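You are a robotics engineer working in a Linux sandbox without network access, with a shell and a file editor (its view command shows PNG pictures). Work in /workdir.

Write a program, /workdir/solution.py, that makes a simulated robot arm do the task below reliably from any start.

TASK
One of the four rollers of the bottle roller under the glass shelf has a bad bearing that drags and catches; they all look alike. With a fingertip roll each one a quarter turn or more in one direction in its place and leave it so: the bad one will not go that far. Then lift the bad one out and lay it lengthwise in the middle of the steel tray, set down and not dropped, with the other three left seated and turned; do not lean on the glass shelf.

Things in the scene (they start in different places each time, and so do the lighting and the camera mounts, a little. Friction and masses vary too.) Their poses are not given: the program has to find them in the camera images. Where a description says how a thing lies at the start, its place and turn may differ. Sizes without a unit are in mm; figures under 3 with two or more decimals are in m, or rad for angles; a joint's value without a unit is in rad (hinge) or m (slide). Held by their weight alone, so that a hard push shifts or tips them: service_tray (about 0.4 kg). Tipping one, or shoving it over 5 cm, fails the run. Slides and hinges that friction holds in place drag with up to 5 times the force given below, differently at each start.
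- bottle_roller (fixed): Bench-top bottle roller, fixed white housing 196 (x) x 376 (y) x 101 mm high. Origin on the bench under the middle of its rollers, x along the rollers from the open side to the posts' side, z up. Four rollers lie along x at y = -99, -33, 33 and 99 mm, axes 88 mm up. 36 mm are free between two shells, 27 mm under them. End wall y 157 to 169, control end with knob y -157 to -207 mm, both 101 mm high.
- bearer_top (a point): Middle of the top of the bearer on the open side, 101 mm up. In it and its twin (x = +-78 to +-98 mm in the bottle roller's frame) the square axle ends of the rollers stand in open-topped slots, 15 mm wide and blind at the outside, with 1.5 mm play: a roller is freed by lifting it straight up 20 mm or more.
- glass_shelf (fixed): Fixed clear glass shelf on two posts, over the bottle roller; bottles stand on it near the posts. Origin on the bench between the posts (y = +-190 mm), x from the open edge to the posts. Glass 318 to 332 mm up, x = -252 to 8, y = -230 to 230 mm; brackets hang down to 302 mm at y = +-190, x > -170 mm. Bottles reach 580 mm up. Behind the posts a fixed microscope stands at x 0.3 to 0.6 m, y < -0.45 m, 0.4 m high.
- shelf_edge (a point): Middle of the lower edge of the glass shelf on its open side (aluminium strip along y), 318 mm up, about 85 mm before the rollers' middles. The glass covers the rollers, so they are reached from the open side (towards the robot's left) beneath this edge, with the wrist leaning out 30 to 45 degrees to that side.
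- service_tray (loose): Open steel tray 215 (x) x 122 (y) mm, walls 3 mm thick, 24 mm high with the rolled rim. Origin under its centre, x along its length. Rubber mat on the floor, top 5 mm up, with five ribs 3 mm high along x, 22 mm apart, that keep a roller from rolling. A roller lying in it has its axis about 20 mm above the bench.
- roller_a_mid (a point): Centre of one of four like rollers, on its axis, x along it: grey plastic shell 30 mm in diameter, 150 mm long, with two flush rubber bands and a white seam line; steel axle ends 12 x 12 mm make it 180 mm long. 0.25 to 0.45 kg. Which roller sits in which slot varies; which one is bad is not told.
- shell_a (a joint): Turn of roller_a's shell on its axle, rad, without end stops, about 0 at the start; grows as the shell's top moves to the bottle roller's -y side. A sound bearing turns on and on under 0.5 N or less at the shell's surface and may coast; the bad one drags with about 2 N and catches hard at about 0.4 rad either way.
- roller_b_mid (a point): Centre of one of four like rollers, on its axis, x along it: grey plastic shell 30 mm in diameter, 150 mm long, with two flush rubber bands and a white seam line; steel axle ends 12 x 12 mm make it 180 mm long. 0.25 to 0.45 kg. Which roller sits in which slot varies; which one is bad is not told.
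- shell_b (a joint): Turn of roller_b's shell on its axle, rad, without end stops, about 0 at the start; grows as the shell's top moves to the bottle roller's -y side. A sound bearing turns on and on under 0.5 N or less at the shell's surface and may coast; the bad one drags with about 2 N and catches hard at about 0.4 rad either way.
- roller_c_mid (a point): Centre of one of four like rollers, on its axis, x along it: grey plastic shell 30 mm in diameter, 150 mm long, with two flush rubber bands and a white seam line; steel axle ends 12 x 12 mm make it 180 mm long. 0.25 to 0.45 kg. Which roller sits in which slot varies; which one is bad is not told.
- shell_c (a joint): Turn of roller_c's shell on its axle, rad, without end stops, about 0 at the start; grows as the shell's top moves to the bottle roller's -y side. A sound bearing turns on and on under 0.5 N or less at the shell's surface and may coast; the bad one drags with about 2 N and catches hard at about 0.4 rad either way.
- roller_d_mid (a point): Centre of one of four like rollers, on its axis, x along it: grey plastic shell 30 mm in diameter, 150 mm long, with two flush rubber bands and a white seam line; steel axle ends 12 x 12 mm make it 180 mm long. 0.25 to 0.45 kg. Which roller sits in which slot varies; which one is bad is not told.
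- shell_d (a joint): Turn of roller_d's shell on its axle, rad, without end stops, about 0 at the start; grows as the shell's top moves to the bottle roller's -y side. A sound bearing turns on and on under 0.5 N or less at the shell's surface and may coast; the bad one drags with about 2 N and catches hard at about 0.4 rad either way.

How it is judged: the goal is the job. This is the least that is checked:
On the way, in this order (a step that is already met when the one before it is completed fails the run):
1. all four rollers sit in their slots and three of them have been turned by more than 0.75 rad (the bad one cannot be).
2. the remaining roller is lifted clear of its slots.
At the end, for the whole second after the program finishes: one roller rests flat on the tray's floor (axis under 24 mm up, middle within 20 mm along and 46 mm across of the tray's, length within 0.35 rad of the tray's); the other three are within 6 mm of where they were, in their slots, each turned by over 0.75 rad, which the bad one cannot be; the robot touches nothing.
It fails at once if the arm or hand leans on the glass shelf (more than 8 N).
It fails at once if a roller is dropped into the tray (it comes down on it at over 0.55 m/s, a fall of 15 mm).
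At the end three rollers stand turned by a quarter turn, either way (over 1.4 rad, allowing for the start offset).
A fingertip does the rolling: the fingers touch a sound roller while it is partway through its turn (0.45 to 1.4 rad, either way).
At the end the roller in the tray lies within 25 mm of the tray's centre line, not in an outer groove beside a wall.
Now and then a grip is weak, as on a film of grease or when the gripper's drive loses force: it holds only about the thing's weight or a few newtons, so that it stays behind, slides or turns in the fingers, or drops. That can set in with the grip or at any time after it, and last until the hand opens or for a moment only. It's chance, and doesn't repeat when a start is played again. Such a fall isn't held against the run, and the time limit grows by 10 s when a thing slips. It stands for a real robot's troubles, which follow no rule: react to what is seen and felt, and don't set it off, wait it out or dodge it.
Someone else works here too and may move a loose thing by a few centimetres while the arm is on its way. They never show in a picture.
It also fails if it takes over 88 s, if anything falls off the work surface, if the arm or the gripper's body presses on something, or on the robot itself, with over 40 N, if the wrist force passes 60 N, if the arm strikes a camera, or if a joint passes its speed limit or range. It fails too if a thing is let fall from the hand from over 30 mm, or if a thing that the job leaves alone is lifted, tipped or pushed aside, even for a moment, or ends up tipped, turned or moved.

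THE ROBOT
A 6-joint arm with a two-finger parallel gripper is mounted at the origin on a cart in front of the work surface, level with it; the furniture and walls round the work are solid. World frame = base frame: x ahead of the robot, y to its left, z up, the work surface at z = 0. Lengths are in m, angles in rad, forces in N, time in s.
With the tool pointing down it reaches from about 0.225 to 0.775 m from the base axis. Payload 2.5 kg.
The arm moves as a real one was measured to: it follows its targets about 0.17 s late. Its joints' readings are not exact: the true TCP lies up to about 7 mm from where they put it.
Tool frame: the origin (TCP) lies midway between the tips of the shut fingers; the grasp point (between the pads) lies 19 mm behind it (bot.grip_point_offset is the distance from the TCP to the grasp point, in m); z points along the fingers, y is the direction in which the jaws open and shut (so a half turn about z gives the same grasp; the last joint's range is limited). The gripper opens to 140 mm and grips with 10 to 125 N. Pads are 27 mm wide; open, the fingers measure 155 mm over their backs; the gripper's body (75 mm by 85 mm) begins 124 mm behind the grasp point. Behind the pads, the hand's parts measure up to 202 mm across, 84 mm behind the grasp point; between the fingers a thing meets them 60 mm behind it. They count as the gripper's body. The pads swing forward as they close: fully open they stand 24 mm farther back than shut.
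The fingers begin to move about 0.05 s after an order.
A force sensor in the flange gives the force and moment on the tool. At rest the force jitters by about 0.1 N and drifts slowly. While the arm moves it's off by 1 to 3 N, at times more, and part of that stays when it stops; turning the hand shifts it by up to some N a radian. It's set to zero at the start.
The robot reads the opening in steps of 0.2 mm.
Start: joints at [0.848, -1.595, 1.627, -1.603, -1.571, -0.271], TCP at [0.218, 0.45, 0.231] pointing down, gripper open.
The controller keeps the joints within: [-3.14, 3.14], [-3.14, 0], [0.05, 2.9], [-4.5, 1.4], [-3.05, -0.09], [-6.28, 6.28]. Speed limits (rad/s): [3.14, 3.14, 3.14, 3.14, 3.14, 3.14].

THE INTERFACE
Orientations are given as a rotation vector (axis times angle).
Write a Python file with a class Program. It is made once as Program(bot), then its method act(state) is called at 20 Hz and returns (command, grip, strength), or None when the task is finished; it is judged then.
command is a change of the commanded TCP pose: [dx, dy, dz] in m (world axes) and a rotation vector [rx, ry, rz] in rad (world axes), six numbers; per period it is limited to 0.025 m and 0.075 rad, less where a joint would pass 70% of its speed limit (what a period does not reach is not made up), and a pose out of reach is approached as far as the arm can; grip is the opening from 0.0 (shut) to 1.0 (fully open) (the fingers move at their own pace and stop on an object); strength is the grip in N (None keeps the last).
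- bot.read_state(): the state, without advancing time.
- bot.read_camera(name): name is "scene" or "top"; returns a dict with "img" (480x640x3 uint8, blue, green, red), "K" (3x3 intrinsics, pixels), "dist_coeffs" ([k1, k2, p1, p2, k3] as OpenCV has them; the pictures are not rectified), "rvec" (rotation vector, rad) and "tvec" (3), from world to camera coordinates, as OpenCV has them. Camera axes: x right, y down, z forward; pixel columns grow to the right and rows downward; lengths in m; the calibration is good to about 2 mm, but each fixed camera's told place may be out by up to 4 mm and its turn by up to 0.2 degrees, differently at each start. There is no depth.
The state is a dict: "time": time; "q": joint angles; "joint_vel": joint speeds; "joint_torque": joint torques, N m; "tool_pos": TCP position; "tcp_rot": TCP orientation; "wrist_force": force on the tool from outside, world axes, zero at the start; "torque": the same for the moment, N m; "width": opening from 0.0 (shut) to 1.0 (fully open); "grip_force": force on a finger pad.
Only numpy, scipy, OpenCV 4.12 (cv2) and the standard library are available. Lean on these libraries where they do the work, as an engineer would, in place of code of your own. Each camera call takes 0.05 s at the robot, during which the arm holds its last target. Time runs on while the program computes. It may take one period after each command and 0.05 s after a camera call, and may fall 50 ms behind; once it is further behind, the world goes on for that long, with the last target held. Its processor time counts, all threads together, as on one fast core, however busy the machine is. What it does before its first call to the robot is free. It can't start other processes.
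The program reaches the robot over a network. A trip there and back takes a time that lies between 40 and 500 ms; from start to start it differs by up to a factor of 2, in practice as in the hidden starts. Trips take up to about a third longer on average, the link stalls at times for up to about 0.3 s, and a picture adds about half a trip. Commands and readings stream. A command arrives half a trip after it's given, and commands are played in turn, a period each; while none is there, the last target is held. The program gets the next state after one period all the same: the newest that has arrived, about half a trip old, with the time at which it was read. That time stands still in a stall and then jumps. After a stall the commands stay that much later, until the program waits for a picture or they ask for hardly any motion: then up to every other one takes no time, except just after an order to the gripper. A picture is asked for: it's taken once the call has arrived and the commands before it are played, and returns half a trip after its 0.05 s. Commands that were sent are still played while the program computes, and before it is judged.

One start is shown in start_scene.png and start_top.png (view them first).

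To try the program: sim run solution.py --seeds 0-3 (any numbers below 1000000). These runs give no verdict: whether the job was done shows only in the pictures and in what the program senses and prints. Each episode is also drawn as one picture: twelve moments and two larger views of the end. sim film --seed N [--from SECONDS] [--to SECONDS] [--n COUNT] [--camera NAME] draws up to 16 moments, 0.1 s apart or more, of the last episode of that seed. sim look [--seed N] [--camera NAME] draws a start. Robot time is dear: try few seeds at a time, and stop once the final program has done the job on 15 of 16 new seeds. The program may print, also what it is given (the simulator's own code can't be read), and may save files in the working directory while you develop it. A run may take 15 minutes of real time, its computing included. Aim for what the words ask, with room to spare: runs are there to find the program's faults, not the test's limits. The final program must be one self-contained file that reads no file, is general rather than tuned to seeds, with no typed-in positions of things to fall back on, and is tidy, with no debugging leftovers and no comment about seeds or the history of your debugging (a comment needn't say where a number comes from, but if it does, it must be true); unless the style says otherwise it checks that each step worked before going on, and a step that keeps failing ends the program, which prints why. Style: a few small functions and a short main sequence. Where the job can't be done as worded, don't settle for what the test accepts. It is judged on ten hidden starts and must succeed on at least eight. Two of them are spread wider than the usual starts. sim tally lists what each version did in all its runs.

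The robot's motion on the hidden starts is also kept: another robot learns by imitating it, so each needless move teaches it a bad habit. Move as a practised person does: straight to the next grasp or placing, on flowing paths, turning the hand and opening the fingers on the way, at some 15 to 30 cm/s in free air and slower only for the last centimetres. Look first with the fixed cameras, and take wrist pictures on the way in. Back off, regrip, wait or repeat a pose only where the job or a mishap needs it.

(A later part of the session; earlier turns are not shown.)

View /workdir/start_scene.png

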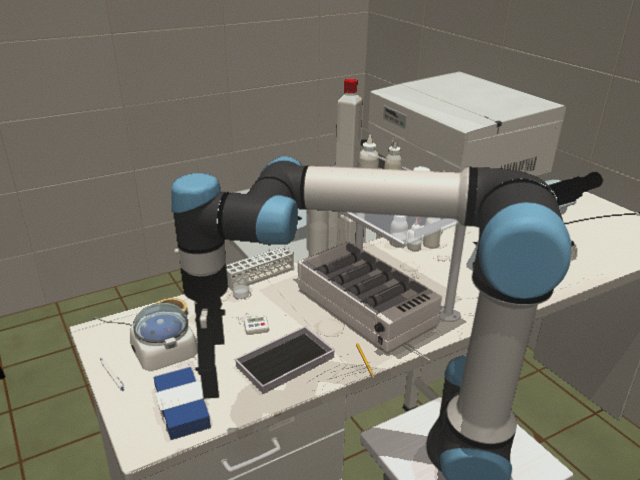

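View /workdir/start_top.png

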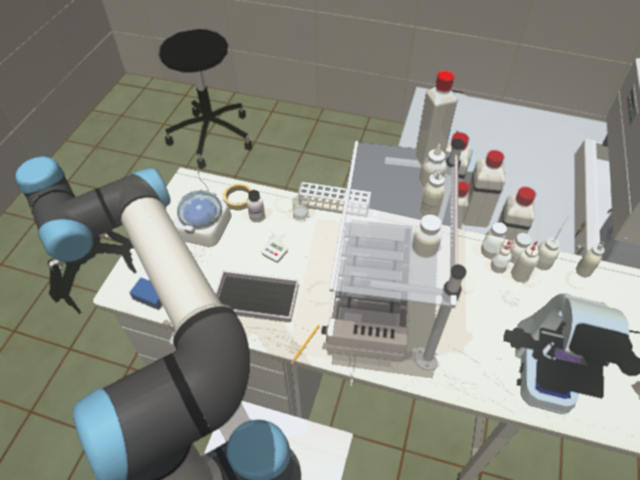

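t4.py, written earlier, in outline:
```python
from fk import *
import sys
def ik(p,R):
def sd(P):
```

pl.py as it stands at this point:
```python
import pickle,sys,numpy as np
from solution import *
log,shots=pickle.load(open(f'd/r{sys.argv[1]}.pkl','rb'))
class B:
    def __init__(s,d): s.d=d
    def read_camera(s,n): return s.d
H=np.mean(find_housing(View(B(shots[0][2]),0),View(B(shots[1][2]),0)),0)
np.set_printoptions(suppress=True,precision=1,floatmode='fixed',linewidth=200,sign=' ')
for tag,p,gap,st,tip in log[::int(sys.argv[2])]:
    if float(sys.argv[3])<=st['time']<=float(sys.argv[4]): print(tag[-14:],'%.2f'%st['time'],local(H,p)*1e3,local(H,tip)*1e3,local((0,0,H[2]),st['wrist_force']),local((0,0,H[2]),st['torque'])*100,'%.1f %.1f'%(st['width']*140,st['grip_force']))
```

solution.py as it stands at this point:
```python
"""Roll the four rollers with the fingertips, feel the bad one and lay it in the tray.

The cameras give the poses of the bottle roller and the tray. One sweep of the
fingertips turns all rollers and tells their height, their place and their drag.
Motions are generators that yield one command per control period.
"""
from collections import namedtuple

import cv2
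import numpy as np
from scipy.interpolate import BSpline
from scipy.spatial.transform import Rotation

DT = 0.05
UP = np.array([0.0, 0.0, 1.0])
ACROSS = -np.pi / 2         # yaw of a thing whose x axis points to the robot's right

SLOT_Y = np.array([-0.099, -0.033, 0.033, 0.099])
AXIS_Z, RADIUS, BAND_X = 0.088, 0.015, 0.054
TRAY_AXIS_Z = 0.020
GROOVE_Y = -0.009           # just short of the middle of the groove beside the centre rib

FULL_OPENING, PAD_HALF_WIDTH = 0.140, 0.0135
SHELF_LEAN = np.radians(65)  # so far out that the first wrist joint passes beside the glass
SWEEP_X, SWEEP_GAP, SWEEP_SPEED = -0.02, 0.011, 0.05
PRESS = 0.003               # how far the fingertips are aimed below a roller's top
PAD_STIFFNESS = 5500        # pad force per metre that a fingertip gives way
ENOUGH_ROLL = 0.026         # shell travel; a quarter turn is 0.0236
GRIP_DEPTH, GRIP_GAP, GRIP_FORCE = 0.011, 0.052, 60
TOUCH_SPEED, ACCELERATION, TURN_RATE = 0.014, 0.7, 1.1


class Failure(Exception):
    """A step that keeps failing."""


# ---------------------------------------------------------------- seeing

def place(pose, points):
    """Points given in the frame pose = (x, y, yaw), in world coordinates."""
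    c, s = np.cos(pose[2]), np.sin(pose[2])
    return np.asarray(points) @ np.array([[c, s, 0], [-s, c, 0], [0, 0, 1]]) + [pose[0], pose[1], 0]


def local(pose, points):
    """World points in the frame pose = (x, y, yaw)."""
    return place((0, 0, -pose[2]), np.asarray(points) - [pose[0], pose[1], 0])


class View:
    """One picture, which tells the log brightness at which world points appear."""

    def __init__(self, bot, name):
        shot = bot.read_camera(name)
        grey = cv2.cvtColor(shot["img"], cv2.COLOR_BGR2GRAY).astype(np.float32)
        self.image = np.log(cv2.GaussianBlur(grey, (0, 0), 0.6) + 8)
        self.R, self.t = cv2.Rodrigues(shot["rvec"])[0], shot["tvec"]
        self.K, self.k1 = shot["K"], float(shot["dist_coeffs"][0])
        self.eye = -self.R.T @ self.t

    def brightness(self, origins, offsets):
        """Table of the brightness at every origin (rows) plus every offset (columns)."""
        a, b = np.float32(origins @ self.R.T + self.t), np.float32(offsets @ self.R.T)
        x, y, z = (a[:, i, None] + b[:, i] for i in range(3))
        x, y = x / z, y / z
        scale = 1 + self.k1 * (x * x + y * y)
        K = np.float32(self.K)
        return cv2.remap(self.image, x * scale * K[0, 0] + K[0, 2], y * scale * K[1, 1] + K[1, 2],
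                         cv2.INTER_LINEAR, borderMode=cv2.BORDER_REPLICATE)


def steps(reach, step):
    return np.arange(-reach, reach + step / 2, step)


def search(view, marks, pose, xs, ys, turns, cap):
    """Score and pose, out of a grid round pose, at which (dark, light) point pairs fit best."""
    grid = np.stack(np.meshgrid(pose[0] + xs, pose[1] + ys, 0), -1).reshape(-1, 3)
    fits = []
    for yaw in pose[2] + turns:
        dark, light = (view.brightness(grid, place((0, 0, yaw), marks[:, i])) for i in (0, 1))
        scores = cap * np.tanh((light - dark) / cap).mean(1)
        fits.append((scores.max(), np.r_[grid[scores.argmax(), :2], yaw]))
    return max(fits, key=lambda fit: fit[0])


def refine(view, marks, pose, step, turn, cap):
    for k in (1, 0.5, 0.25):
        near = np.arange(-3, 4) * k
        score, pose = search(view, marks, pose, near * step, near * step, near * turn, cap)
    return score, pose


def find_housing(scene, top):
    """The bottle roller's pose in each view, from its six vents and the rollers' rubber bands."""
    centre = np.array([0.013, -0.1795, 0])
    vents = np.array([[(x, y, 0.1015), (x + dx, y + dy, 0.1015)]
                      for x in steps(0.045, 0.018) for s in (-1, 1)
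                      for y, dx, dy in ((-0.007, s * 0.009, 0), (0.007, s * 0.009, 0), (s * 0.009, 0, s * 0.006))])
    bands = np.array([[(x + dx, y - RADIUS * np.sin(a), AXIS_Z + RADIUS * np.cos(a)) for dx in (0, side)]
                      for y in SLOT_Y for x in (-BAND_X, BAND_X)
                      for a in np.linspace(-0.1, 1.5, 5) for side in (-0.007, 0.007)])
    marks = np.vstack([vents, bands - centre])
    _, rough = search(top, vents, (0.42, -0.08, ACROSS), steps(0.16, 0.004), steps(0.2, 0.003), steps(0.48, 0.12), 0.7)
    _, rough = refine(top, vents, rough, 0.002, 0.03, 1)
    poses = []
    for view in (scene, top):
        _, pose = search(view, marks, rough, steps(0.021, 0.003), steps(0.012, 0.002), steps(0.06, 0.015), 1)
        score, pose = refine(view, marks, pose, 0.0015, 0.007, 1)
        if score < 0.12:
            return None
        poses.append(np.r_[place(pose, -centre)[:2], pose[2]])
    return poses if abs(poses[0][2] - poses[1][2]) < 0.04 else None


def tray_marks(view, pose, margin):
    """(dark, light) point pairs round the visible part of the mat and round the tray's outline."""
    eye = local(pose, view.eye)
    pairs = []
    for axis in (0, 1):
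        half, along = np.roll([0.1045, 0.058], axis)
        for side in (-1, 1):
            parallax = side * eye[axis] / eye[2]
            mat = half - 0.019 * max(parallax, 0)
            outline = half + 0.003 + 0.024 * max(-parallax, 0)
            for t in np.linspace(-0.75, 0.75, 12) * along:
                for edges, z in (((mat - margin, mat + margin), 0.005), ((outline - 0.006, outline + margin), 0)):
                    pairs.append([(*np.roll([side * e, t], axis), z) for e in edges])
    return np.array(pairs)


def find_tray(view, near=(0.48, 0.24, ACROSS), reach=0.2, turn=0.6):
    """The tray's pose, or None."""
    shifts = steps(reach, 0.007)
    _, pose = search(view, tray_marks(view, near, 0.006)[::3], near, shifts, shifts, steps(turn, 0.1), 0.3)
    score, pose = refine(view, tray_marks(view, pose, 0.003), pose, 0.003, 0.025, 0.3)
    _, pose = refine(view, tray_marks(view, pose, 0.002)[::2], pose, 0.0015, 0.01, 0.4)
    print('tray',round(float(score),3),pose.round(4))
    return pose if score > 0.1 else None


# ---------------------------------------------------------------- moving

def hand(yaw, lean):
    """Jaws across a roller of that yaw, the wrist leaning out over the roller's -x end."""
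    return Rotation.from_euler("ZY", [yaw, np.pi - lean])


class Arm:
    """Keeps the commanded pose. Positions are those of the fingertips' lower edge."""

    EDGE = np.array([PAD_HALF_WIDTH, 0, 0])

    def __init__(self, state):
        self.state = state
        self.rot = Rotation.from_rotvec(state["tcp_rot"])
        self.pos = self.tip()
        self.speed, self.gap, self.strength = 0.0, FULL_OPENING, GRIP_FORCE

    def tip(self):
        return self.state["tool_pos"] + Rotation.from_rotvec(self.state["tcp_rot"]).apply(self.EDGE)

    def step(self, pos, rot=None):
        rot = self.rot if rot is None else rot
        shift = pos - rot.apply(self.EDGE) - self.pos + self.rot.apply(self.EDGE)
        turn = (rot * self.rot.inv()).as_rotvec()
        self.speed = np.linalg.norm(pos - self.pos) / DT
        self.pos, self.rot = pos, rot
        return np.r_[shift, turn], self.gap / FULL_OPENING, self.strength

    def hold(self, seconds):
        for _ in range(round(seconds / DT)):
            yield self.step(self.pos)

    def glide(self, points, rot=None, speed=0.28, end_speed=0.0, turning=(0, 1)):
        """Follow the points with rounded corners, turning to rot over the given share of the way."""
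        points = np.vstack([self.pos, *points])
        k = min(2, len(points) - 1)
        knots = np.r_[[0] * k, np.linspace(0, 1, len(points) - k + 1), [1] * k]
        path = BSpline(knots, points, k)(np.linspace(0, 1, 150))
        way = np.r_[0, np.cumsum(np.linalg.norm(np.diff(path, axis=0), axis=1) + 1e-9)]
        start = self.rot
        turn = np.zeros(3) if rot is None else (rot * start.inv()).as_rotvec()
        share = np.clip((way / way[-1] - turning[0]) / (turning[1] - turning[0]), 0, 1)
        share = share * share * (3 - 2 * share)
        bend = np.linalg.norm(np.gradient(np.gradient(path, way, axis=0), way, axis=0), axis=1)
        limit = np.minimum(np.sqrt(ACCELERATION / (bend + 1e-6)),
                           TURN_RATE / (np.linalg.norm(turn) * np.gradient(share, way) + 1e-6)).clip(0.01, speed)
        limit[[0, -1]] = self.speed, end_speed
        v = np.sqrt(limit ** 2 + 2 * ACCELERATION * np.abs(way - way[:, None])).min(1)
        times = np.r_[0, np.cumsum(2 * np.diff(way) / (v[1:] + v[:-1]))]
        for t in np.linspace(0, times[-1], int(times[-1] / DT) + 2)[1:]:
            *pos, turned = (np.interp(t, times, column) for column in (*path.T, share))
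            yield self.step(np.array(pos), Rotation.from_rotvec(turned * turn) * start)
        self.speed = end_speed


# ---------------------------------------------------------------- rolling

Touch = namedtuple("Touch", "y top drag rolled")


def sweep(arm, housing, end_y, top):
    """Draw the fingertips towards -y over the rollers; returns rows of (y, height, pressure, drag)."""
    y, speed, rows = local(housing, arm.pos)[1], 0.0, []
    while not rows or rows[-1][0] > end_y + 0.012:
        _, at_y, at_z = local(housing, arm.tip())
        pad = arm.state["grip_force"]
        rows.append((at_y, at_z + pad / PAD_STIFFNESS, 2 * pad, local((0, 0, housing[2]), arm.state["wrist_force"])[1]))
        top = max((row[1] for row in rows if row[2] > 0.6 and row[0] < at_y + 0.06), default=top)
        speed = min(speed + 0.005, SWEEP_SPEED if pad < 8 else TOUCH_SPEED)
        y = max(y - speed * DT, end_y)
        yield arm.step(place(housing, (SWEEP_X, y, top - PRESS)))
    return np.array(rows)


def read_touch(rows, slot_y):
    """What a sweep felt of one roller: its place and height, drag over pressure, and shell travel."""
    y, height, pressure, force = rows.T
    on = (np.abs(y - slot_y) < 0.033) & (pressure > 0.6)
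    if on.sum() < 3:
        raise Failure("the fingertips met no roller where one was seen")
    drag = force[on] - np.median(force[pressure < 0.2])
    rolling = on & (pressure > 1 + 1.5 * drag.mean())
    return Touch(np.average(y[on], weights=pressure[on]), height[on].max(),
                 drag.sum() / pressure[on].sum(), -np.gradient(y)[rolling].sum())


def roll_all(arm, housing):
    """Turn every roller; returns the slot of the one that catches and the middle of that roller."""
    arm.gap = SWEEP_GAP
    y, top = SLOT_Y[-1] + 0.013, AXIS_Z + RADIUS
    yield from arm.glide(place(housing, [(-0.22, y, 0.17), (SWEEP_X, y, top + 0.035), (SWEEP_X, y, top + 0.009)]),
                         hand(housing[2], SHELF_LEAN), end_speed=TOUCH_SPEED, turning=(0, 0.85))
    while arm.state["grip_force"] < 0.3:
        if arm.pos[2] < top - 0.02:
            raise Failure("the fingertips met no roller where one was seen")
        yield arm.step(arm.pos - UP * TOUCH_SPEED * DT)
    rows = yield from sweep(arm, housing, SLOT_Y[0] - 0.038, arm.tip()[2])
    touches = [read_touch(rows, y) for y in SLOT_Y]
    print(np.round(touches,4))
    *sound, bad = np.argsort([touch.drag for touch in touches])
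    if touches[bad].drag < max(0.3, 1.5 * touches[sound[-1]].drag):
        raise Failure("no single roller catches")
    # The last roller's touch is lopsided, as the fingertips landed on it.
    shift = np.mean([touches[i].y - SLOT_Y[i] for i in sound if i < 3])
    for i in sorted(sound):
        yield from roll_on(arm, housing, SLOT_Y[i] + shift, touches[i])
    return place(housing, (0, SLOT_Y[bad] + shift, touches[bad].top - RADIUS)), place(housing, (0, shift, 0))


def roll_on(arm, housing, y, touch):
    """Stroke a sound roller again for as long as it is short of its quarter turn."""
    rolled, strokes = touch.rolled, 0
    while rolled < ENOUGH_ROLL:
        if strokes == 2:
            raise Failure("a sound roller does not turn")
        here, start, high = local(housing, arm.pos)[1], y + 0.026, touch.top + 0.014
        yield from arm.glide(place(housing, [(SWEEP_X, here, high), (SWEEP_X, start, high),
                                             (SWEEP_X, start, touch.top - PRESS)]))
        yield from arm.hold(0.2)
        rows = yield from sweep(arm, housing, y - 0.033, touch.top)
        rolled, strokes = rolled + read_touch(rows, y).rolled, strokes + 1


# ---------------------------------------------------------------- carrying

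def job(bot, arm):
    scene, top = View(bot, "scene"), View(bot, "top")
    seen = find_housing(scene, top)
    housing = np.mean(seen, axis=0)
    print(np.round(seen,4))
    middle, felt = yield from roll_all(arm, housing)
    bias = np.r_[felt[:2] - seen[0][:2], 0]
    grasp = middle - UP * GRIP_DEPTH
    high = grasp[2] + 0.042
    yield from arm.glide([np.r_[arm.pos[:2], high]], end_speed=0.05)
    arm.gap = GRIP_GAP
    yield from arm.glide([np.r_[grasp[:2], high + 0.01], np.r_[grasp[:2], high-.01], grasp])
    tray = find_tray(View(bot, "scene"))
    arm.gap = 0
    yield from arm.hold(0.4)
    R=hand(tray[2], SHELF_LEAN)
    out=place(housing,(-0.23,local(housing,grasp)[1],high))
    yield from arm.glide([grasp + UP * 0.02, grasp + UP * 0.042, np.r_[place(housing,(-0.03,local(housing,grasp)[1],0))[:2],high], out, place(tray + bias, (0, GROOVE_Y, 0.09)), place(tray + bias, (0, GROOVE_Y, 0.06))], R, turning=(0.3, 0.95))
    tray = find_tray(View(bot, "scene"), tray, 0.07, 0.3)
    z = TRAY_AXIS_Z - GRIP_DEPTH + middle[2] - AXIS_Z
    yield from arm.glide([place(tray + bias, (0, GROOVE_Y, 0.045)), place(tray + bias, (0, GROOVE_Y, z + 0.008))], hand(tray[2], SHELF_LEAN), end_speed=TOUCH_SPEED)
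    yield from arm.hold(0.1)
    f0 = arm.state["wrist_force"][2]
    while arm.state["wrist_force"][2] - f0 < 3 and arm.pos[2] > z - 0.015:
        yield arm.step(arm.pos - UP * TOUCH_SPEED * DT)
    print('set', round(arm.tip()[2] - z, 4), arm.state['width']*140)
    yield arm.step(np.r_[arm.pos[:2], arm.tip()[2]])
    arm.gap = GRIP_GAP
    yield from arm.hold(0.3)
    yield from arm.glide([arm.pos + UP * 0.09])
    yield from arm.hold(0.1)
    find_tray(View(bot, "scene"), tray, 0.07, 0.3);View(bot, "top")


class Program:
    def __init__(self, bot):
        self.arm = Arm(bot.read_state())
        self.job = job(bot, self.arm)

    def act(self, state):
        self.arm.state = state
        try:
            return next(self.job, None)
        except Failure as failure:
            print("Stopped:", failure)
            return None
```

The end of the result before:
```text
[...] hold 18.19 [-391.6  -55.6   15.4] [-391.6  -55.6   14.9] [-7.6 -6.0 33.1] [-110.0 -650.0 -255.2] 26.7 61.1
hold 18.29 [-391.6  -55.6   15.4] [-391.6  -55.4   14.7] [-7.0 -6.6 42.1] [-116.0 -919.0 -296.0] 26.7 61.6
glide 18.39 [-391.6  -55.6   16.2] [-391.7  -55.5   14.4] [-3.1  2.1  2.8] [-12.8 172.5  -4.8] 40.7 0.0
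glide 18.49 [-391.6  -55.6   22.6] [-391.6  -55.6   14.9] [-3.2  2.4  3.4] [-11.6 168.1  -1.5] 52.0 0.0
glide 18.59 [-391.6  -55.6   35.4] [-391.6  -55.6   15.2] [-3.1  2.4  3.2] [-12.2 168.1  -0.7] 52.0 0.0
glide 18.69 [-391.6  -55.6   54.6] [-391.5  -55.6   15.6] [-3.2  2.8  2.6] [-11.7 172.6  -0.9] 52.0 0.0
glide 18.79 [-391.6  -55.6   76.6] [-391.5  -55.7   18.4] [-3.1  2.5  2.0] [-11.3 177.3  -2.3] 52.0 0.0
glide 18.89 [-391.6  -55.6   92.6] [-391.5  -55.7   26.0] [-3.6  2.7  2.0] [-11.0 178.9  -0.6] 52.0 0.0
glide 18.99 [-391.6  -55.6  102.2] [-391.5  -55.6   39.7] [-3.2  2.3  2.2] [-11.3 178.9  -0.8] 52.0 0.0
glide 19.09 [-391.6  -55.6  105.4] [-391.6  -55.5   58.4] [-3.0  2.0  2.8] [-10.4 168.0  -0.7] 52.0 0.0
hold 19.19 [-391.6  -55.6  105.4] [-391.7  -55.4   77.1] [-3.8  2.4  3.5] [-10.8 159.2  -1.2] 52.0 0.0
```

```bash
cd /workdir; cat > clr.py <<'E'
import pickle,sys,numpy as np
from solution import *
from t4 import ik,sd
class B:
    def __init__(s,d): s.d=d
    def read_camera(s,n): return s.d
mk=[]
for y in np.linspace(0.04,.225,20):
    for s in(-1,1): mk.append([[s*.008,y,.328],[0,y,.328]])
for x in np.linspace(.02,.2,15): mk.append([[x,-.237,.325],[x,-.225,.325]])
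for y in(-.19,.19):
    for a in np.arange(0,6.28,.5): mk.append([[.252+r*np.cos(a),y+r*np.sin(a),.39] for r in(.009,.022)])
mk=np.array(mk)
for n in sys.argv[1:]:
    log,shots=pickle.load(open(f'd/r{n}.pkl','rb'))
    V=[View(B(shots[i][2]),0) for i in(0,1)];h=find_housing(*V);H=np.mean(h,0)
    _,S=search(V[1],mk,np.r_[place(h[1],(-.085,0,0))[:2],h[1][2]],steps(.04,.002),steps(.025,.0015),steps(.09,.005),.5)
    S=S+H-h[1];S=np.r_[place(S,(.085,0,0))[:2],S[2]]
    c=[[sd(local(S,np.linspace(a,b,30)))-r for a,b,r in ik(l[3]['tool_pos']-[.005,0,.005],Rotation.from_rotvec(l[3]['tcp_rot']).as_matrix())] for l in log]
    c=np.array(c);i=c.min(1).argmin();v=np.abs([l[3]['joint_vel'] for l in log]);j=v.max(1).argmax()
    print(n,'clear %.0f part %d at %.1f %s'%(c.min()*1e3,c[i].argmin(),log[i][3]['time'],log[i][0]),'| vmax %.2f joint %d at %.1f %s'%(v.max(),v[j].argmax(),log[j][3]['time'],log[j][0]))
E
python3 clr.py 29247 32451 28615 29786 30610 32639 29752 30029
```

```text
29247 clear 44 part 3 at 13.5 glide | vmax 2.00 joint 3 at 15.6 glide
32451 clear 43 part 3 at 13.1 glide | vmax 1.20 joint 3 at 2.9 roll_all/glide
28615 clear 21 part 3 at 11.0 glide | vmax 1.00 joint 3 at 3.4 roll_all/glide
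29786 clear 45 part 3 at 13.1 glide | vmax 1.23 joint 3 at 14.9 glide
30610 clear 20 part 3 at 16.6 glide | vmax 1.00 joint 3 at 3.4 roll_all/glide
32639 clear 28 part 3 at 11.6 glide | vmax 1.09 joint 3 at 3.6 roll_all
29752 clear 27 part 3 at 16.5 glide | vmax 1.03 joint 3 at 3.3 roll_all/glide
30029 clear 33 part 3 at 13.3 glide | vmax 1.23 joint 3 at 15.2 glide
```

```bash
cd /workdir; cat > solution.py <<'E'
"""Roll the four rollers with the fingertips, feel the bad one and lay it in the tray.

The cameras give the poses of the bottle roller and the tray. One sweep of the
fingertips turns all rollers and tells their height, their place and their drag.
Motions are generators that yield one command per control period.

A pose on the bench is (x, y, yaw). A roller's pose is (x, y, z, yaw, pitch) of its
middle, with its x axis towards the robot's right; positive pitch lowers that end.
"""
from collections import namedtuple

import cv2
import numpy as np
from scipy.interpolate import BSpline
from scipy.optimize import differential_evolution
from scipy.spatial.transform import Rotation

DT = 0.05
UP = np.array([0.0, 0.0, 1.0])
RIGHTWARD = -np.pi / 2

SLOT_Y = np.array([-0.099, -0.033, 0.033, 0.099])
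AXIS_Z, RADIUS, BAND_X, SHELL_X = 0.088, 0.015, 0.054, 0.075
BEARER_X, BEARER_Z = 0.098, 0.101
TRAY_AXIS_Z = 0.020
GROOVE_Y = -0.009            # the groove beside the centre rib, a little to its inner side

FULL_OPENING, PAD_HALF_WIDTH = 0.140, 0.0135
SHELF_LEAN = np.radians(65)  # so far out that the first wrist joint passes beside the glass
LOOSE_LEAN = np.radians(35)  # for a fallen roller
SWEEP_X, SWEEP_GAP, SWEEP_SPEED = -0.02, 0.011, 0.05
PRESS = 0.003                # how far below a roller's top the fingertips are aimed
TIP_STIFFNESS = 11000        # N/m
ENOUGH_ROLL = 0.026          # of the shell's surface; a quarter turn is 0.0236
GRIP_DEPTH, GRIP_GAP, GRIP_FORCE, EMPTY_GAP = 0.011, 0.052, 60, 0.022
TOUCH_SPEED, ACCELERATION = 0.016, 0.7
ATTEMPTS = 4

Touch = namedtuple("Touch", "y top drag rolled")
Grasp = namedtuple("Grasp", "tip rot lean along lift seated")


class Failure(Exception):
    """A step that keeps failing."""


# ---------------------------------------------------------------- seeing

def place(pose, points):
    """Points given in the frame of a pose on the bench, in world coordinates."""
    c, s = np.cos(pose[2]), np.sin(pose[2])
    return np.asarray(points) @ np.array([[c, s, 0], [-s, c, 0], [0, 0, 1]]) + [pose[0], pose[1], 0]


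def local(pose, points):
    """World points in the frame of a pose on the bench."""
    return place((0, 0, -pose[2]), np.asarray(points) - [pose[0], pose[1], 0])


def steps(reach, step):
    return np.arange(-reach, reach + step / 2, step)


def grid(*axes):
    return np.stack(np.meshgrid(*axes), -1).reshape(-1, len(axes))


def unit(vectors):
    return vectors / np.linalg.norm(vectors, axis=-1, keepdims=True)


class View:
    """One picture, from a camera whose told place is corrected by shift."""

    def __init__(self, shot, shift=(0, 0, 0)):
        grey = cv2.cvtColor(shot["img"], cv2.COLOR_BGR2GRAY).astype(np.float32)
        self.image = np.log(cv2.GaussianBlur(grey, (0, 0), 0.6) + 8)
        self.R = cv2.Rodrigues(shot["rvec"])[0]
        self.eye = -self.R.T @ shot["tvec"] + shift
        self.K, self.k1 = np.float32(shot["K"]), np.float32(shot["dist_coeffs"][0])

    def brightness(self, origins, offsets):
        """Log brightness at each origin (rows) plus the common or its own offsets (columns)."""
        a, b = np.float32((origins - self.eye) @ self.R.T), np.float32(offsets @ self.R.T)
        x, y, z = (a[:, i, None] + b[..., i] for i in range(3))
        x, y = x / z, y / z
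        scale = 1 + self.k1 * (x * x + y * y)
        return cv2.remap(self.image, x * scale * self.K[0, 0] + self.K[0, 2], y * scale * self.K[1, 1] + self.K[1, 2],
                         cv2.INTER_LINEAR, borderMode=cv2.BORDER_REPLICATE)


def search(view, marks, pose, xs, ys, turns, cap):
    """Score and pose, out of a grid round pose, at which (dark, light) point pairs fit best."""
    origins = grid(pose[0] + xs, pose[1] + ys, 0)
    fits = []
    for yaw in pose[2] + turns:
        dark, light = (view.brightness(origins, place((0, 0, yaw), marks[:, i])) for i in (0, 1))
        scores = np.tanh((light - dark) / cap).mean(1)
        fits.append((scores.max(), np.r_[origins[scores.argmax(), :2], yaw]))
    return max(fits, key=lambda fit: fit[0])


def refine(view, marks, pose, step, turn, cap):
    for scale in (1, 0.5, 0.25):
        near = steps(3, 1) * scale
        score, pose = search(view, marks, pose, near * step, near * step, near * turn, cap)
    return score, pose


def find_housing(scene, top):
    """The bottle roller's pose in each view, from its six vents and the rubber bands, or None."""
    vent_centre = np.array([0.013, -0.1795, 0])
    vents = np.array([[(x, y, BEARER_Z), (x + dx, y + dy, BEARER_Z)]
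                      for x in steps(0.045, 0.018) for s in (-1, 1)
                      for y, dx, dy in ((-0.007, s * 0.009, 0), (0.007, s * 0.009, 0), (s * 0.009, 0, s * 0.006))])
    bands = np.array([[(x + dx, y - RADIUS * np.sin(a), AXIS_Z + RADIUS * np.cos(a)) for dx in (0, side)]
                      for y in SLOT_Y for x in (-BAND_X, BAND_X)
                      for a in np.linspace(-0.1, 1.5, 5) for side in (-0.007, 0.007)])
    marks = np.vstack([vents, bands - vent_centre])
    _, rough = search(top, vents, (0.42, -0.08, RIGHTWARD),
                      steps(0.16, 0.004), steps(0.2, 0.003), steps(0.48, 0.12), 0.7)
    _, rough = refine(top, vents, rough, 0.002, 0.03, 1)
    poses = []
    for view in (scene, top):
        _, pose = search(view, marks, rough, steps(0.021, 0.003), steps(0.012, 0.002), steps(0.06, 0.015), 1)
        score, pose = refine(view, marks, pose, 0.0015, 0.007, 1)
        if score < 0.12:
            return None
        poses.append(np.r_[place(pose, -vent_centre)[:2], pose[2]])
    return poses if abs(poses[0][2] - poses[1][2]) < 0.04 else None


def tray_marks(view, pose, margin):
    """(dark, light) point pairs, by turns across the mat's visible edge and the tray's outline."""
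    eye = local(pose, view.eye)
    pairs = []
    for axis in (0, 1):
        half, along = np.roll([0.1045, 0.058], axis)
        for side in (-1, 1):
            parallax = side * eye[axis] / eye[2]
            mat = half - 0.019 * max(parallax, 0)
            outline = half + 0.003 + 0.024 * max(-parallax, 0)
            for t in np.linspace(-0.75, 0.75, 12) * along:
                for edges, z in (((mat - margin, mat + margin), 0.005), ((outline - 0.006, outline + margin), 0)):
                    pairs.append([(*np.roll([side * edge, t], axis), z) for edge in edges])
    return np.array(pairs)


def find_tray(view, last):
    """The tray's pose, looked for near its last one or else all over the bench, or None."""
    near, reach, turn = ((0.48, 0.24, RIGHTWARD), 0.2, 0.6) if last is None else (last, 0.063, 0.3)
    shifts = steps(reach, 0.007)
    _, pose = search(view, tray_marks(view, near, 0.006)[::3], near, shifts, shifts, steps(turn, 0.1), 0.3)
    score, pose = refine(view, tray_marks(view, pose, 0.003), pose, 0.003, 0.025, 0.3)
    _, pose = refine(view, tray_marks(view, pose, 0.002)[::2], pose, 0.0015, 0.01, 0.4)
    return pose if score > 0.4 else None


def axes_of(rollers):
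    yaw, pitch = rollers[..., 3], rollers[..., 4]
    return np.stack([np.cos(yaw) * np.cos(pitch), np.sin(yaw) * np.cos(pitch), -np.sin(pitch)], -1)


def roller_score(view, rollers):
    """How well each pose shows two dark bands on an even shell with an outline; at most 2."""
    axis = axes_of(rollers)
    side = unit(np.cross(view.eye - rollers[:, :3], axis))
    frame = np.stack([axis, side, np.cross(axis, side)], 1)

    def sample(along, across):
        x, y = np.meshgrid(along, across, indexing="ij")
        points = np.stack([x, y, np.sqrt(np.maximum(RADIUS ** 2 - y ** 2, 0))], -1).reshape(-1, 3)
        return view.brightness(rollers[:, :3], points @ frame).reshape(-1, *x.shape)

    rings = sample(np.add.outer([-BAND_X, BAND_X], [-0.007, 0, 0.007]).ravel(), [-0.01, 0, 0.01]).reshape(-1, 2, 3, 3)
    bands = np.tanh((np.minimum(rings[:, :, 0], rings[:, :, 2]) - rings[:, :, 1]) / 0.2).mean(2)
    shell = sample([-0.067, -0.04, -0.013, 0.013, 0.04, 0.067], [-0.019, -0.011, 0, 0.011, 0.019])
    outline = np.tanh(np.abs((shell[..., [0, 4]] - shell[..., [1, 3]]).mean(1)) / 0.3).mean(1)
    uneven = np.tanh(np.abs(np.diff(shell[..., 2])) / 0.3).mean(1)
    return 0.7 * (bands.min(1) + bands.mean(1)) + 0.6 * outline - 0.6 * uneven


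def roller_in_tray(view, tray):
    """The pose of a roller lying flat in the tray, or None."""
    spots = grid(steps(0.03, 0.002), steps(0.045, 0.003), TRAY_AXIS_Z, tray[2] + steps(0.2, 0.1), 0)
    rollers = np.c_[place(tray, spots[:, :3]), spots[:, 3:]]
    scores = roller_score(view, rollers)
    return rollers[scores.argmax()] if scores.max() > 0.9 else None


def fallen_roller(scene, top, housing, others):
    """The pose of the roller that is none of the others (their middles), however it lies, or None."""
    spots = place(housing, grid(np.arange(-0.62, 0.1, 0.0025), np.arange(-0.34, 0.25, 0.006), 0.06))
    left, centre, right = scene.brightness(spots, place((0, 0, housing[2]), grid(steps(0.007, 0.007), 0, 0))).T
    spots = spots[np.argsort(centre - np.minimum(left, right))[:400]]
    guesses = []
    for turn in grid(housing[2] + steps(0.96, 0.12), steps(0.75, 0.15)):
        rollers = np.c_[spots, np.tile(turn, (len(spots), 1))]
        rollers[:, :3] += BAND_X * axes_of(rollers)
        guesses.append(rollers[np.argsort(-roller_score(scene, rollers) * apart(scene, rollers, others))[:2]])
    guesses = np.vstack(guesses)
    guesses = guesses[np.argsort(-roller_score(scene, guesses))[:12]]
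    guesses = np.repeat(guesses, 20, axis=0)
    rays = guesses[:, :3] - scene.eye
    guesses[:, :3] += rays / rays[:, 2:] * (np.resize(np.linspace(0.015, 0.14, 20), len(rays)) - guesses[:, 2])[:, None]

    def cost(rollers):
        rollers = rollers.reshape(5, -1).T
        low_end = rollers[:, 2] - SHELL_X * np.abs(np.sin(rollers[:, 4]))
        on_bench = local(housing, rollers[:, :3])[:, 0] < -BEARER_X
        afloat = np.maximum(np.abs(low_end - 0.018) - 0.004, 0) * on_bench
        return 10 * afloat - (roller_score(scene, rollers) + roller_score(top, rollers)) * apart(scene, rollers, others)

    slack = np.array([0.02, 0.02, 0.01, 0.2, 0.2])
    best = differential_evolution(cost, np.c_[guesses.min(0) - slack, guesses.max(0) + slack], init=guesses,
                                  strategy="rand1bin", recombination=0.95, mutation=(0.2, 0.8), maxiter=80, tol=0,
                                  polish=False, vectorized=True, updating="deferred", seed=0).x
    return best if roller_score(scene, best[None])[0] > 0.7 else None


def apart(view, rollers, others):
    """Whether each roller appears in another place of the picture than all the others."""
    rays = unit(rollers[:, None, :3] - view.eye)
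    return np.linalg.norm(np.cross(rays, others - view.eye), axis=-1).min(1) > 0.016


class Eyes:
    """Both cameras, brought to agree on the bottle roller, and the poses last seen."""

    def __init__(self, bot):
        self.bot, self.tray = bot, None
        self.shift = {"scene": np.zeros(3), "top": np.zeros(3)}
        poses = self.insist("bottle roller", lambda: find_housing(self.look("scene"), self.look("top")))
        self.housing = np.mean(poses, axis=0)
        self.shift = {name: np.r_[self.housing[:2] - pose[:2], 0] for name, pose in zip(self.shift, poses)}

    def look(self, name):
        self.view = View(self.bot.read_camera(name), self.shift[name])
        return self.view

    @staticmethod
    def insist(thing, find):
        for _ in range(3):
            found = find()
            if found is not None:
                return found
        raise Failure(f"cannot see the {thing}")

    def see_tray(self):
        self.tray = self.insist("tray", lambda: find_tray(self.look("scene"), self.tray))


# ---------------------------------------------------------------- moving

def hand(yaw, lean):
    """Jaws across a roller of that yaw, the wrist leaning out over the roller's -x end."""
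    return Rotation.from_euler("ZY", [yaw, np.pi - lean])


class Arm:
    """Keeps the commanded pose. Positions are those of the fingertips' lower edge."""

    EDGE = np.array([PAD_HALF_WIDTH, 0, 0])

    def __init__(self, state):
        self.state, self.error = state, np.zeros(3)
        self.pos, self.rot = self.tip(), Rotation.from_rotvec(state["tcp_rot"])
        self.home = self.pos, self.rot
        self.speed, self.gap = 0.0, FULL_OPENING

    def tip(self):
        return self.state["tool_pos"] + Rotation.from_rotvec(self.state["tcp_rot"]).apply(self.EDGE) - self.error

    def correct(self, error):
        """From now on allow for readings that are out by error."""
        self.error, self.pos = self.error + error, self.pos - error

    def empty(self):
        return self.state["width"] * FULL_OPENING < EMPTY_GAP

    def step(self, pos, rot=None):
        rot = self.rot if rot is None else rot
        shift = pos - rot.apply(self.EDGE) - self.pos + self.rot.apply(self.EDGE)
        turn = (rot * self.rot.inv()).as_rotvec()
        self.speed = np.linalg.norm(pos - self.pos) / DT
        self.pos, self.rot = pos, rot
        return np.r_[shift, turn], self.gap / FULL_OPENING, GRIP_FORCE

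    def hold(self, seconds):
        for _ in range(round(seconds / DT)):
            yield self.step(self.pos)

    def glide(self, points, rot=None, speed=0.28, end_speed=0.0, turning=(0, 1), turn_rate=1.0):
        """Follow the points with rounded corners, turning to rot over the given share of the way."""
        points = np.vstack([self.pos, *points])
        k = min(2, len(points) - 1)
        knots = np.r_[[0] * k, np.linspace(0, 1, len(points) - k + 1), [1] * k]
        path = BSpline(knots, points, k)(np.linspace(0, 1, 150))
        way = np.r_[0, np.cumsum(np.linalg.norm(np.diff(path, axis=0), axis=1) + 1e-9)]
        start = self.rot
        turn = np.zeros(3) if rot is None else (rot * start.inv()).as_rotvec()
        share = np.clip((way / way[-1] - turning[0]) / (turning[1] - turning[0]), 0, 1)
        share = share * share * (3 - 2 * share)
        bend = np.linalg.norm(np.gradient(np.gradient(path, way, axis=0), way, axis=0), axis=1)
        twist = np.linalg.norm(turn) * np.abs(np.gradient(share, way))
        limit = np.minimum(np.sqrt(ACCELERATION / (bend + 1e-6)).clip(0.01, speed), turn_rate / (twist + 1e-6))
        limit[[0, -1]] = self.speed, end_speed
        v = np.sqrt(limit ** 2 + 2 * ACCELERATION * np.abs(way - way[:, None])).min(1)
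        times = np.r_[0, np.cumsum(2 * np.diff(way) / (v[1:] + v[:-1]))]
        for t in np.linspace(0, times[-1], int(times[-1] / DT) + 2)[1:]:
            *pos, turned = (np.interp(t, times, column) for column in (*path.T, share))
            yield self.step(np.array(pos), Rotation.from_rotvec(turned * turn) * start)
        self.speed = end_speed

    def feel_down(self, lowest):
        """Creep down, never far ahead of the arm, and tell whether something was touched."""
        forces = []
        while self.tip()[2] > lowest + 0.001:
            lead = self.tip()[2] - self.pos[2]
            if lead < 0.008 or forces:
                forces.append(self.state["wrist_force"][2])
                if forces[-1] > np.median(forces) + 2.5 or len(forces) > 80:
                    yield self.step(np.r_[self.pos[:2], self.tip()[2]])
                    return True
            drop = np.clip(min(0.004 - lead, self.pos[2] - lowest), 0, TOUCH_SPEED * DT)
            yield self.step(self.pos - UP * drop)
        return False


# ---------------------------------------------------------------- rolling

def sweep(arm, housing, end_y, top):
    """Draw the fingertips over the rollers towards -y; returns rows of (y, height, pressure, drag)."""
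    y, speed, rows = local(housing, arm.pos)[1], 0.0, []
    while not rows or rows[-1][0] > end_y + 0.012:
        _, at_y, at_z = local(housing, arm.tip())
        pressure = 2 * arm.state["grip_force"]
        drag = local((0, 0, housing[2]), arm.state["wrist_force"])[1]
        rows.append((at_y, at_z + pressure / TIP_STIFFNESS, pressure, drag))
        if pressure > 0.6:
            # A roller that is dragged at rides up on its square axle.
            top = max(top, rows[-1][1] - 0.00015 * abs(drag - rows[0][3]))
        speed = min(speed + 0.005, SWEEP_SPEED if pressure < 18 else TOUCH_SPEED)
        advance = min(speed * DT, y - end_y)
        y, top = y - advance, top - 0.012 * advance
        if len(rows) > 300:
            raise Failure("the fingertips are stuck")
        yield arm.step(place(housing, (SWEEP_X, y, top - PRESS)))
    return np.array(rows)


def read_touch(rows, slot_y):
    """What a sweep felt of one roller: its place and height, drag over pressure, and shell travel."""
    y, height, pressure, drag = rows.T
    drag = drag - np.median(drag[pressure < 0.3])
    travel = np.maximum(-np.gradient(y), 0) * ((np.abs(y - slot_y) < 0.033) & (pressure > 0.6))
    if travel.sum() < 0.005:
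        raise Failure("the fingertips met no roller where one was seen")
    gripping = pressure > 1 + 1.5 * np.average(drag, weights=travel)
    return Touch(np.average(y, weights=travel * pressure), height[travel > 0].max(),
                 travel @ drag / (travel @ pressure), travel[gripping].sum())


def roll_on(arm, housing, y, touch):
    """Stroke a sound roller again for as long as it is short of its quarter turn."""
    rolled, strokes = touch.rolled, 0
    while rolled < ENOUGH_ROLL:
        if strokes == 2:
            raise Failure("a sound roller does not turn")
        here, start, high = local(housing, arm.pos)[1], y + 0.03, touch.top + 0.014
        yield from arm.glide(place(housing, [(SWEEP_X, here, high), (SWEEP_X, start, high),
                                             (SWEEP_X, start, touch.top - PRESS)]))
        yield from arm.hold(0.2)
        rows = yield from sweep(arm, housing, y - 0.033, touch.top)
        rolled, strokes = rolled + read_touch(rows, y).rolled, strokes + 1


def roll_all(arm, housing):
    """Turn every roller, correct the arm by what was felt, and return the slot of the bad one."""
    arm.gap = SWEEP_GAP
    y, top = SLOT_Y[-1] + 0.018, AXIS_Z + RADIUS
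    yield from arm.glide(place(housing, [(-0.22, y, 0.17), (SWEEP_X, y, top + 0.035), (SWEEP_X, y, top + 0.011)]),
                         hand(housing[2], SHELF_LEAN), end_speed=TOUCH_SPEED, turning=(0, 0.85))
    if not (yield from arm.feel_down(top - 0.015)):
        raise Failure("the fingertips met no roller where one was seen")
    rows = yield from sweep(arm, housing, SLOT_Y[0] - 0.036, arm.tip()[2])
    touches = [read_touch(rows, slot_y) for slot_y in SLOT_Y]
    print(np.round(touches, 4).tolist())
    *sound, bad = np.argsort([touch.drag for touch in touches])
    if touches[bad].drag < max(0.25, 1.4 * touches[sound[-1]].drag):
        raise Failure("no single roller catches")
    # The roller that the fingertips landed on was crossed only in part.
    shift = np.mean([touches[i].y - SLOT_Y[i] for i in sound if i != 3])
    for i in sorted(sound):
        yield from roll_on(arm, housing, SLOT_Y[i] + shift, touches[i])
    arm.correct(place((0, 0, housing[2]), (0, shift, np.mean([touches[i].top for i in sound]) - top)))
    return bad


# ---------------------------------------------------------------- carrying

def plan_grasp(eyes, roller, seated):
    """Hold the roller by the fingers' tips, so that it reaches the tray's mat before they do."""
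    middle, yaw, pitch = roller[:3], roller[3], roller[4]
    in_housing = local(eyes.housing, middle)[0] > -BEARER_X
    lean = SHELF_LEAN if in_housing and abs(pitch) < 0.2 else LOOSE_LEAN + pitch
    along = -0.04 if in_housing and pitch >= 0.2 else 0
    tip = middle + Rotation.from_euler("ZY", [yaw, pitch]).apply([along, 0, -GRIP_DEPTH])
    if not seated:
        # Beside a tray wall there is only just room for a finger.
        x, y, z = local(eyes.tray, middle)
        if abs(x) < 0.05 and 0.024 < abs(y) < 0.05 and z < 0.03:
            tip += place((0, 0, eyes.tray[2]), (0, -np.sign(y) * 0.009, 0))
    underside = middle[2] - RADIUS - SHELL_X * abs(np.sin(pitch))
    lift = max(0.04, (BEARER_Z + 0.012 if in_housing else 0.07) - underside)
    return Grasp(tip, hand(yaw, lean - pitch), lean, along, lift, seated)


def pick(arm, eyes, grasp):
    """Shut the fingers on the roller and tell whether it is between them."""
    above = grasp.tip + UP * (grasp.lift + 0.005)
    if grasp.seated:
        arm.gap = GRIP_GAP if arm.pos[2] > AXIS_Z + RADIUS else SWEEP_GAP
        for command in arm.glide([np.r_[arm.pos[:2], above[2]], above, above - UP * 0.015, grasp.tip], grasp.rot):
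            yield command
            if arm.pos[2] > AXIS_Z + RADIUS + 0.01:
                arm.gap = GRIP_GAP
    else:
        arm.gap = GRIP_GAP
        outside = place(eyes.housing, np.minimum(local(eyes.housing, above + UP * 0.03), [-0.25, 1, 1]))
        yield from arm.glide([outside, above, grasp.tip + UP * 0.025], grasp.rot,
                             end_speed=TOUCH_SPEED, turning=(0, 0.7))
        yield from arm.feel_down(max(grasp.tip[2], 0.002))
    eyes.see_tray()
    arm.gap = 0
    for _ in range(15):
        yield arm.step(arm.pos)
        if arm.state["grip_force"] > GRIP_FORCE / 2:
            break
    return not arm.empty()


def while_held(arm, motion):
    """Run the motion and tell whether the roller stayed in the fingers."""
    for command in motion:
        yield command
        if arm.empty():
            return False
    return True


def carry(arm, eyes, grasp):
    """Lift the roller straight up, bring it out over the bearer and lower it on to the tray's mat."""
    def over_tray(height):
        return place(eyes.tray, (grasp.along, GROOVE_Y, TRAY_AXIS_Z - GRIP_DEPTH + height))

    x, y, z = local(eyes.housing, arm.pos)
    high = z + grasp.lift
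    way_out = [(x, y, z + 0.02), (x, y, high), (x - 0.03, y, high), (min(x - 0.03, -0.2), y, high)]
    way_out = place(eyes.housing, way_out[:2] if x < -0.2 else way_out)
    yield from arm.glide([*way_out, over_tray(max(high - 0.015, 0.08)), over_tray(0.06)], hand(eyes.tray[2], grasp.lean),
                         speed=0.25, turning=(0.25, 1), turn_rate=0.35)
    eyes.see_tray()
    yield from arm.glide([over_tray(0.04), over_tray(0.009)], hand(eyes.tray[2], grasp.lean),
                         end_speed=TOUCH_SPEED, turn_rate=0.35)
    if not (yield from arm.feel_down(-0.008)):
        raise Failure("the roller does not meet the tray's floor")


def let_go(arm, eyes):
    """Open, rise, and return the roller's pose if it is seen in the tray."""
    yield from arm.hold(0.1)
    arm.gap = GRIP_GAP - 0.008
    yield from arm.hold(0.2)
    yield from arm.glide([arm.pos + UP * 0.09])
    eyes.see_tray()
    return roller_in_tray(eyes.view, eyes.tray)


def look_for_roller(arm, eyes, others):
    """Clear the cameras' view and return the pose of the roller that got away."""
    arm.gap = GRIP_GAP
    back = arm.pos + arm.rot.apply([0, 0, -0.12])
    yield from arm.glide([back, arm.home[0] + UP * 0.1], arm.home[1], turning=(0.3, 1))
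    eyes.see_tray()
    return eyes.insist("fallen roller", lambda: fallen_roller(eyes.look("scene"), eyes.look("top"), eyes.housing, others))


def well_laid(roller, tray):
    if roller is None:
        return False
    x, y, z = local(tray, roller[:3])
    return abs(x) < 0.013 and abs(y) < 0.021 and z < 0.028 and abs(roller[3] - tray[2]) < 0.15 and abs(roller[4]) < 0.08


def job(bot, arm):
    eyes = Eyes(bot)
    bad = yield from roll_all(arm, eyes.housing)
    middles = place(eyes.housing, grid(0, SLOT_Y, AXIS_Z))
    grasp = plan_grasp(eyes, np.r_[middles[bad], eyes.housing[2], 0], seated=True)
    for _ in range(ATTEMPTS):
        roller = None
        if (yield from pick(arm, eyes, grasp)):
            if (yield from while_held(arm, carry(arm, eyes, grasp))):
                roller = yield from let_go(arm, eyes)
            elif grasp.seated and arm.tip()[2] < grasp.tip[2] + 0.032:
                print("The roller stayed in its slots; gripping again.")
                continue
        if not well_laid(roller, eyes.tray):
            print("The roller is not where it should be; looking for it.", roller)
            roller = yield from look_for_roller(arm, eyes, np.delete(middles, bad, axis=0))
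        print(local(eyes.tray, roller[:3]).round(4), local(eyes.housing, roller[:3]).round(4), roller[3]-eyes.tray[2],roller[4])
        if well_laid(roller, eyes.tray):
            print("Done: the bad roller lies in the tray.")
            return
        grasp = plan_grasp(eyes, roller, seated=False)
    raise Failure(f"the roller is not in the tray after {ATTEMPTS} attempts")


class Program:
    def __init__(self, bot):
        self.arm = Arm(bot.read_state())
        self.job = job(bot, self.arm)

    def act(self, state):
        self.arm.state = state
        try:
            return next(self.job, None)
        except Failure as failure:
            print("Stopped:", failure)
            return None
E
sed -i 's/View(B(shots\[0\]\[2\]),0),View(B(shots\[1\]\[2\]),0)/View(shots[0][2]),View(shots[1][2])/' pl.py; sed -i 's/View(B(shots\[i\]\[2\]),0)/View(shots[i][2])/' clr.py
cat > t13.py <<'E'
from solution import *
import pickle,glob,time
for f in sorted(glob.glob('d/r*.pkl')):
    log,sh=pickle.load(open(f,'rb'))
    h=find_housing(View(sh[0][2]),View(sh[1][2]));H=np.mean(h,0)
    sc,tp=[View(s[2],np.r_[H[:2]-p[:2],0]) for s,p in zip(sh[-2:],h)]
    T=find_tray(sc,None);r=roller_in_tray(sc,T);t=time.process_time()
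    q=fallen_roller(sc,tp,H,place(H,grid(0,SLOT_Y,AXIS_Z)))
    print(f,local(T,r[:3]).round(4),round(r[3]-T[2],2),roller_score(sc,r[None]).round(2),'|',local(T,q[:3]).round(4),(q[3:]-[T[2],0]).round(2),roller_score(sc,q[None]).round(2),roller_score(tp,q[None]).round(2),round(time.process_time()-t,1),'empty',roller_in_tray(View(sh[2][2]),T))
E
OMP_NUM_THREADS=1 python3 t13.py
```

```text
Traceback (most recent call last):
  File "/workdir/t13.py", line 9, in <module>
    print(f,local(T,r[:3]).round(4),round(r[3]-T[2],2),roller_score(sc,r[None]).round(2),'|',local(T,q[:3]).round(4),(q[3:]-[T[2],0]).round(2),roller_score(sc,q[None]).round(2),roller_score(tp,q[None]).round(2),round(time.process_time()-t,1),'empty',roller_in_tray(View(sh[2][2]),T))
                                                                                                     ~^^^^
TypeError: 'NoneType' object is not subscriptable
```

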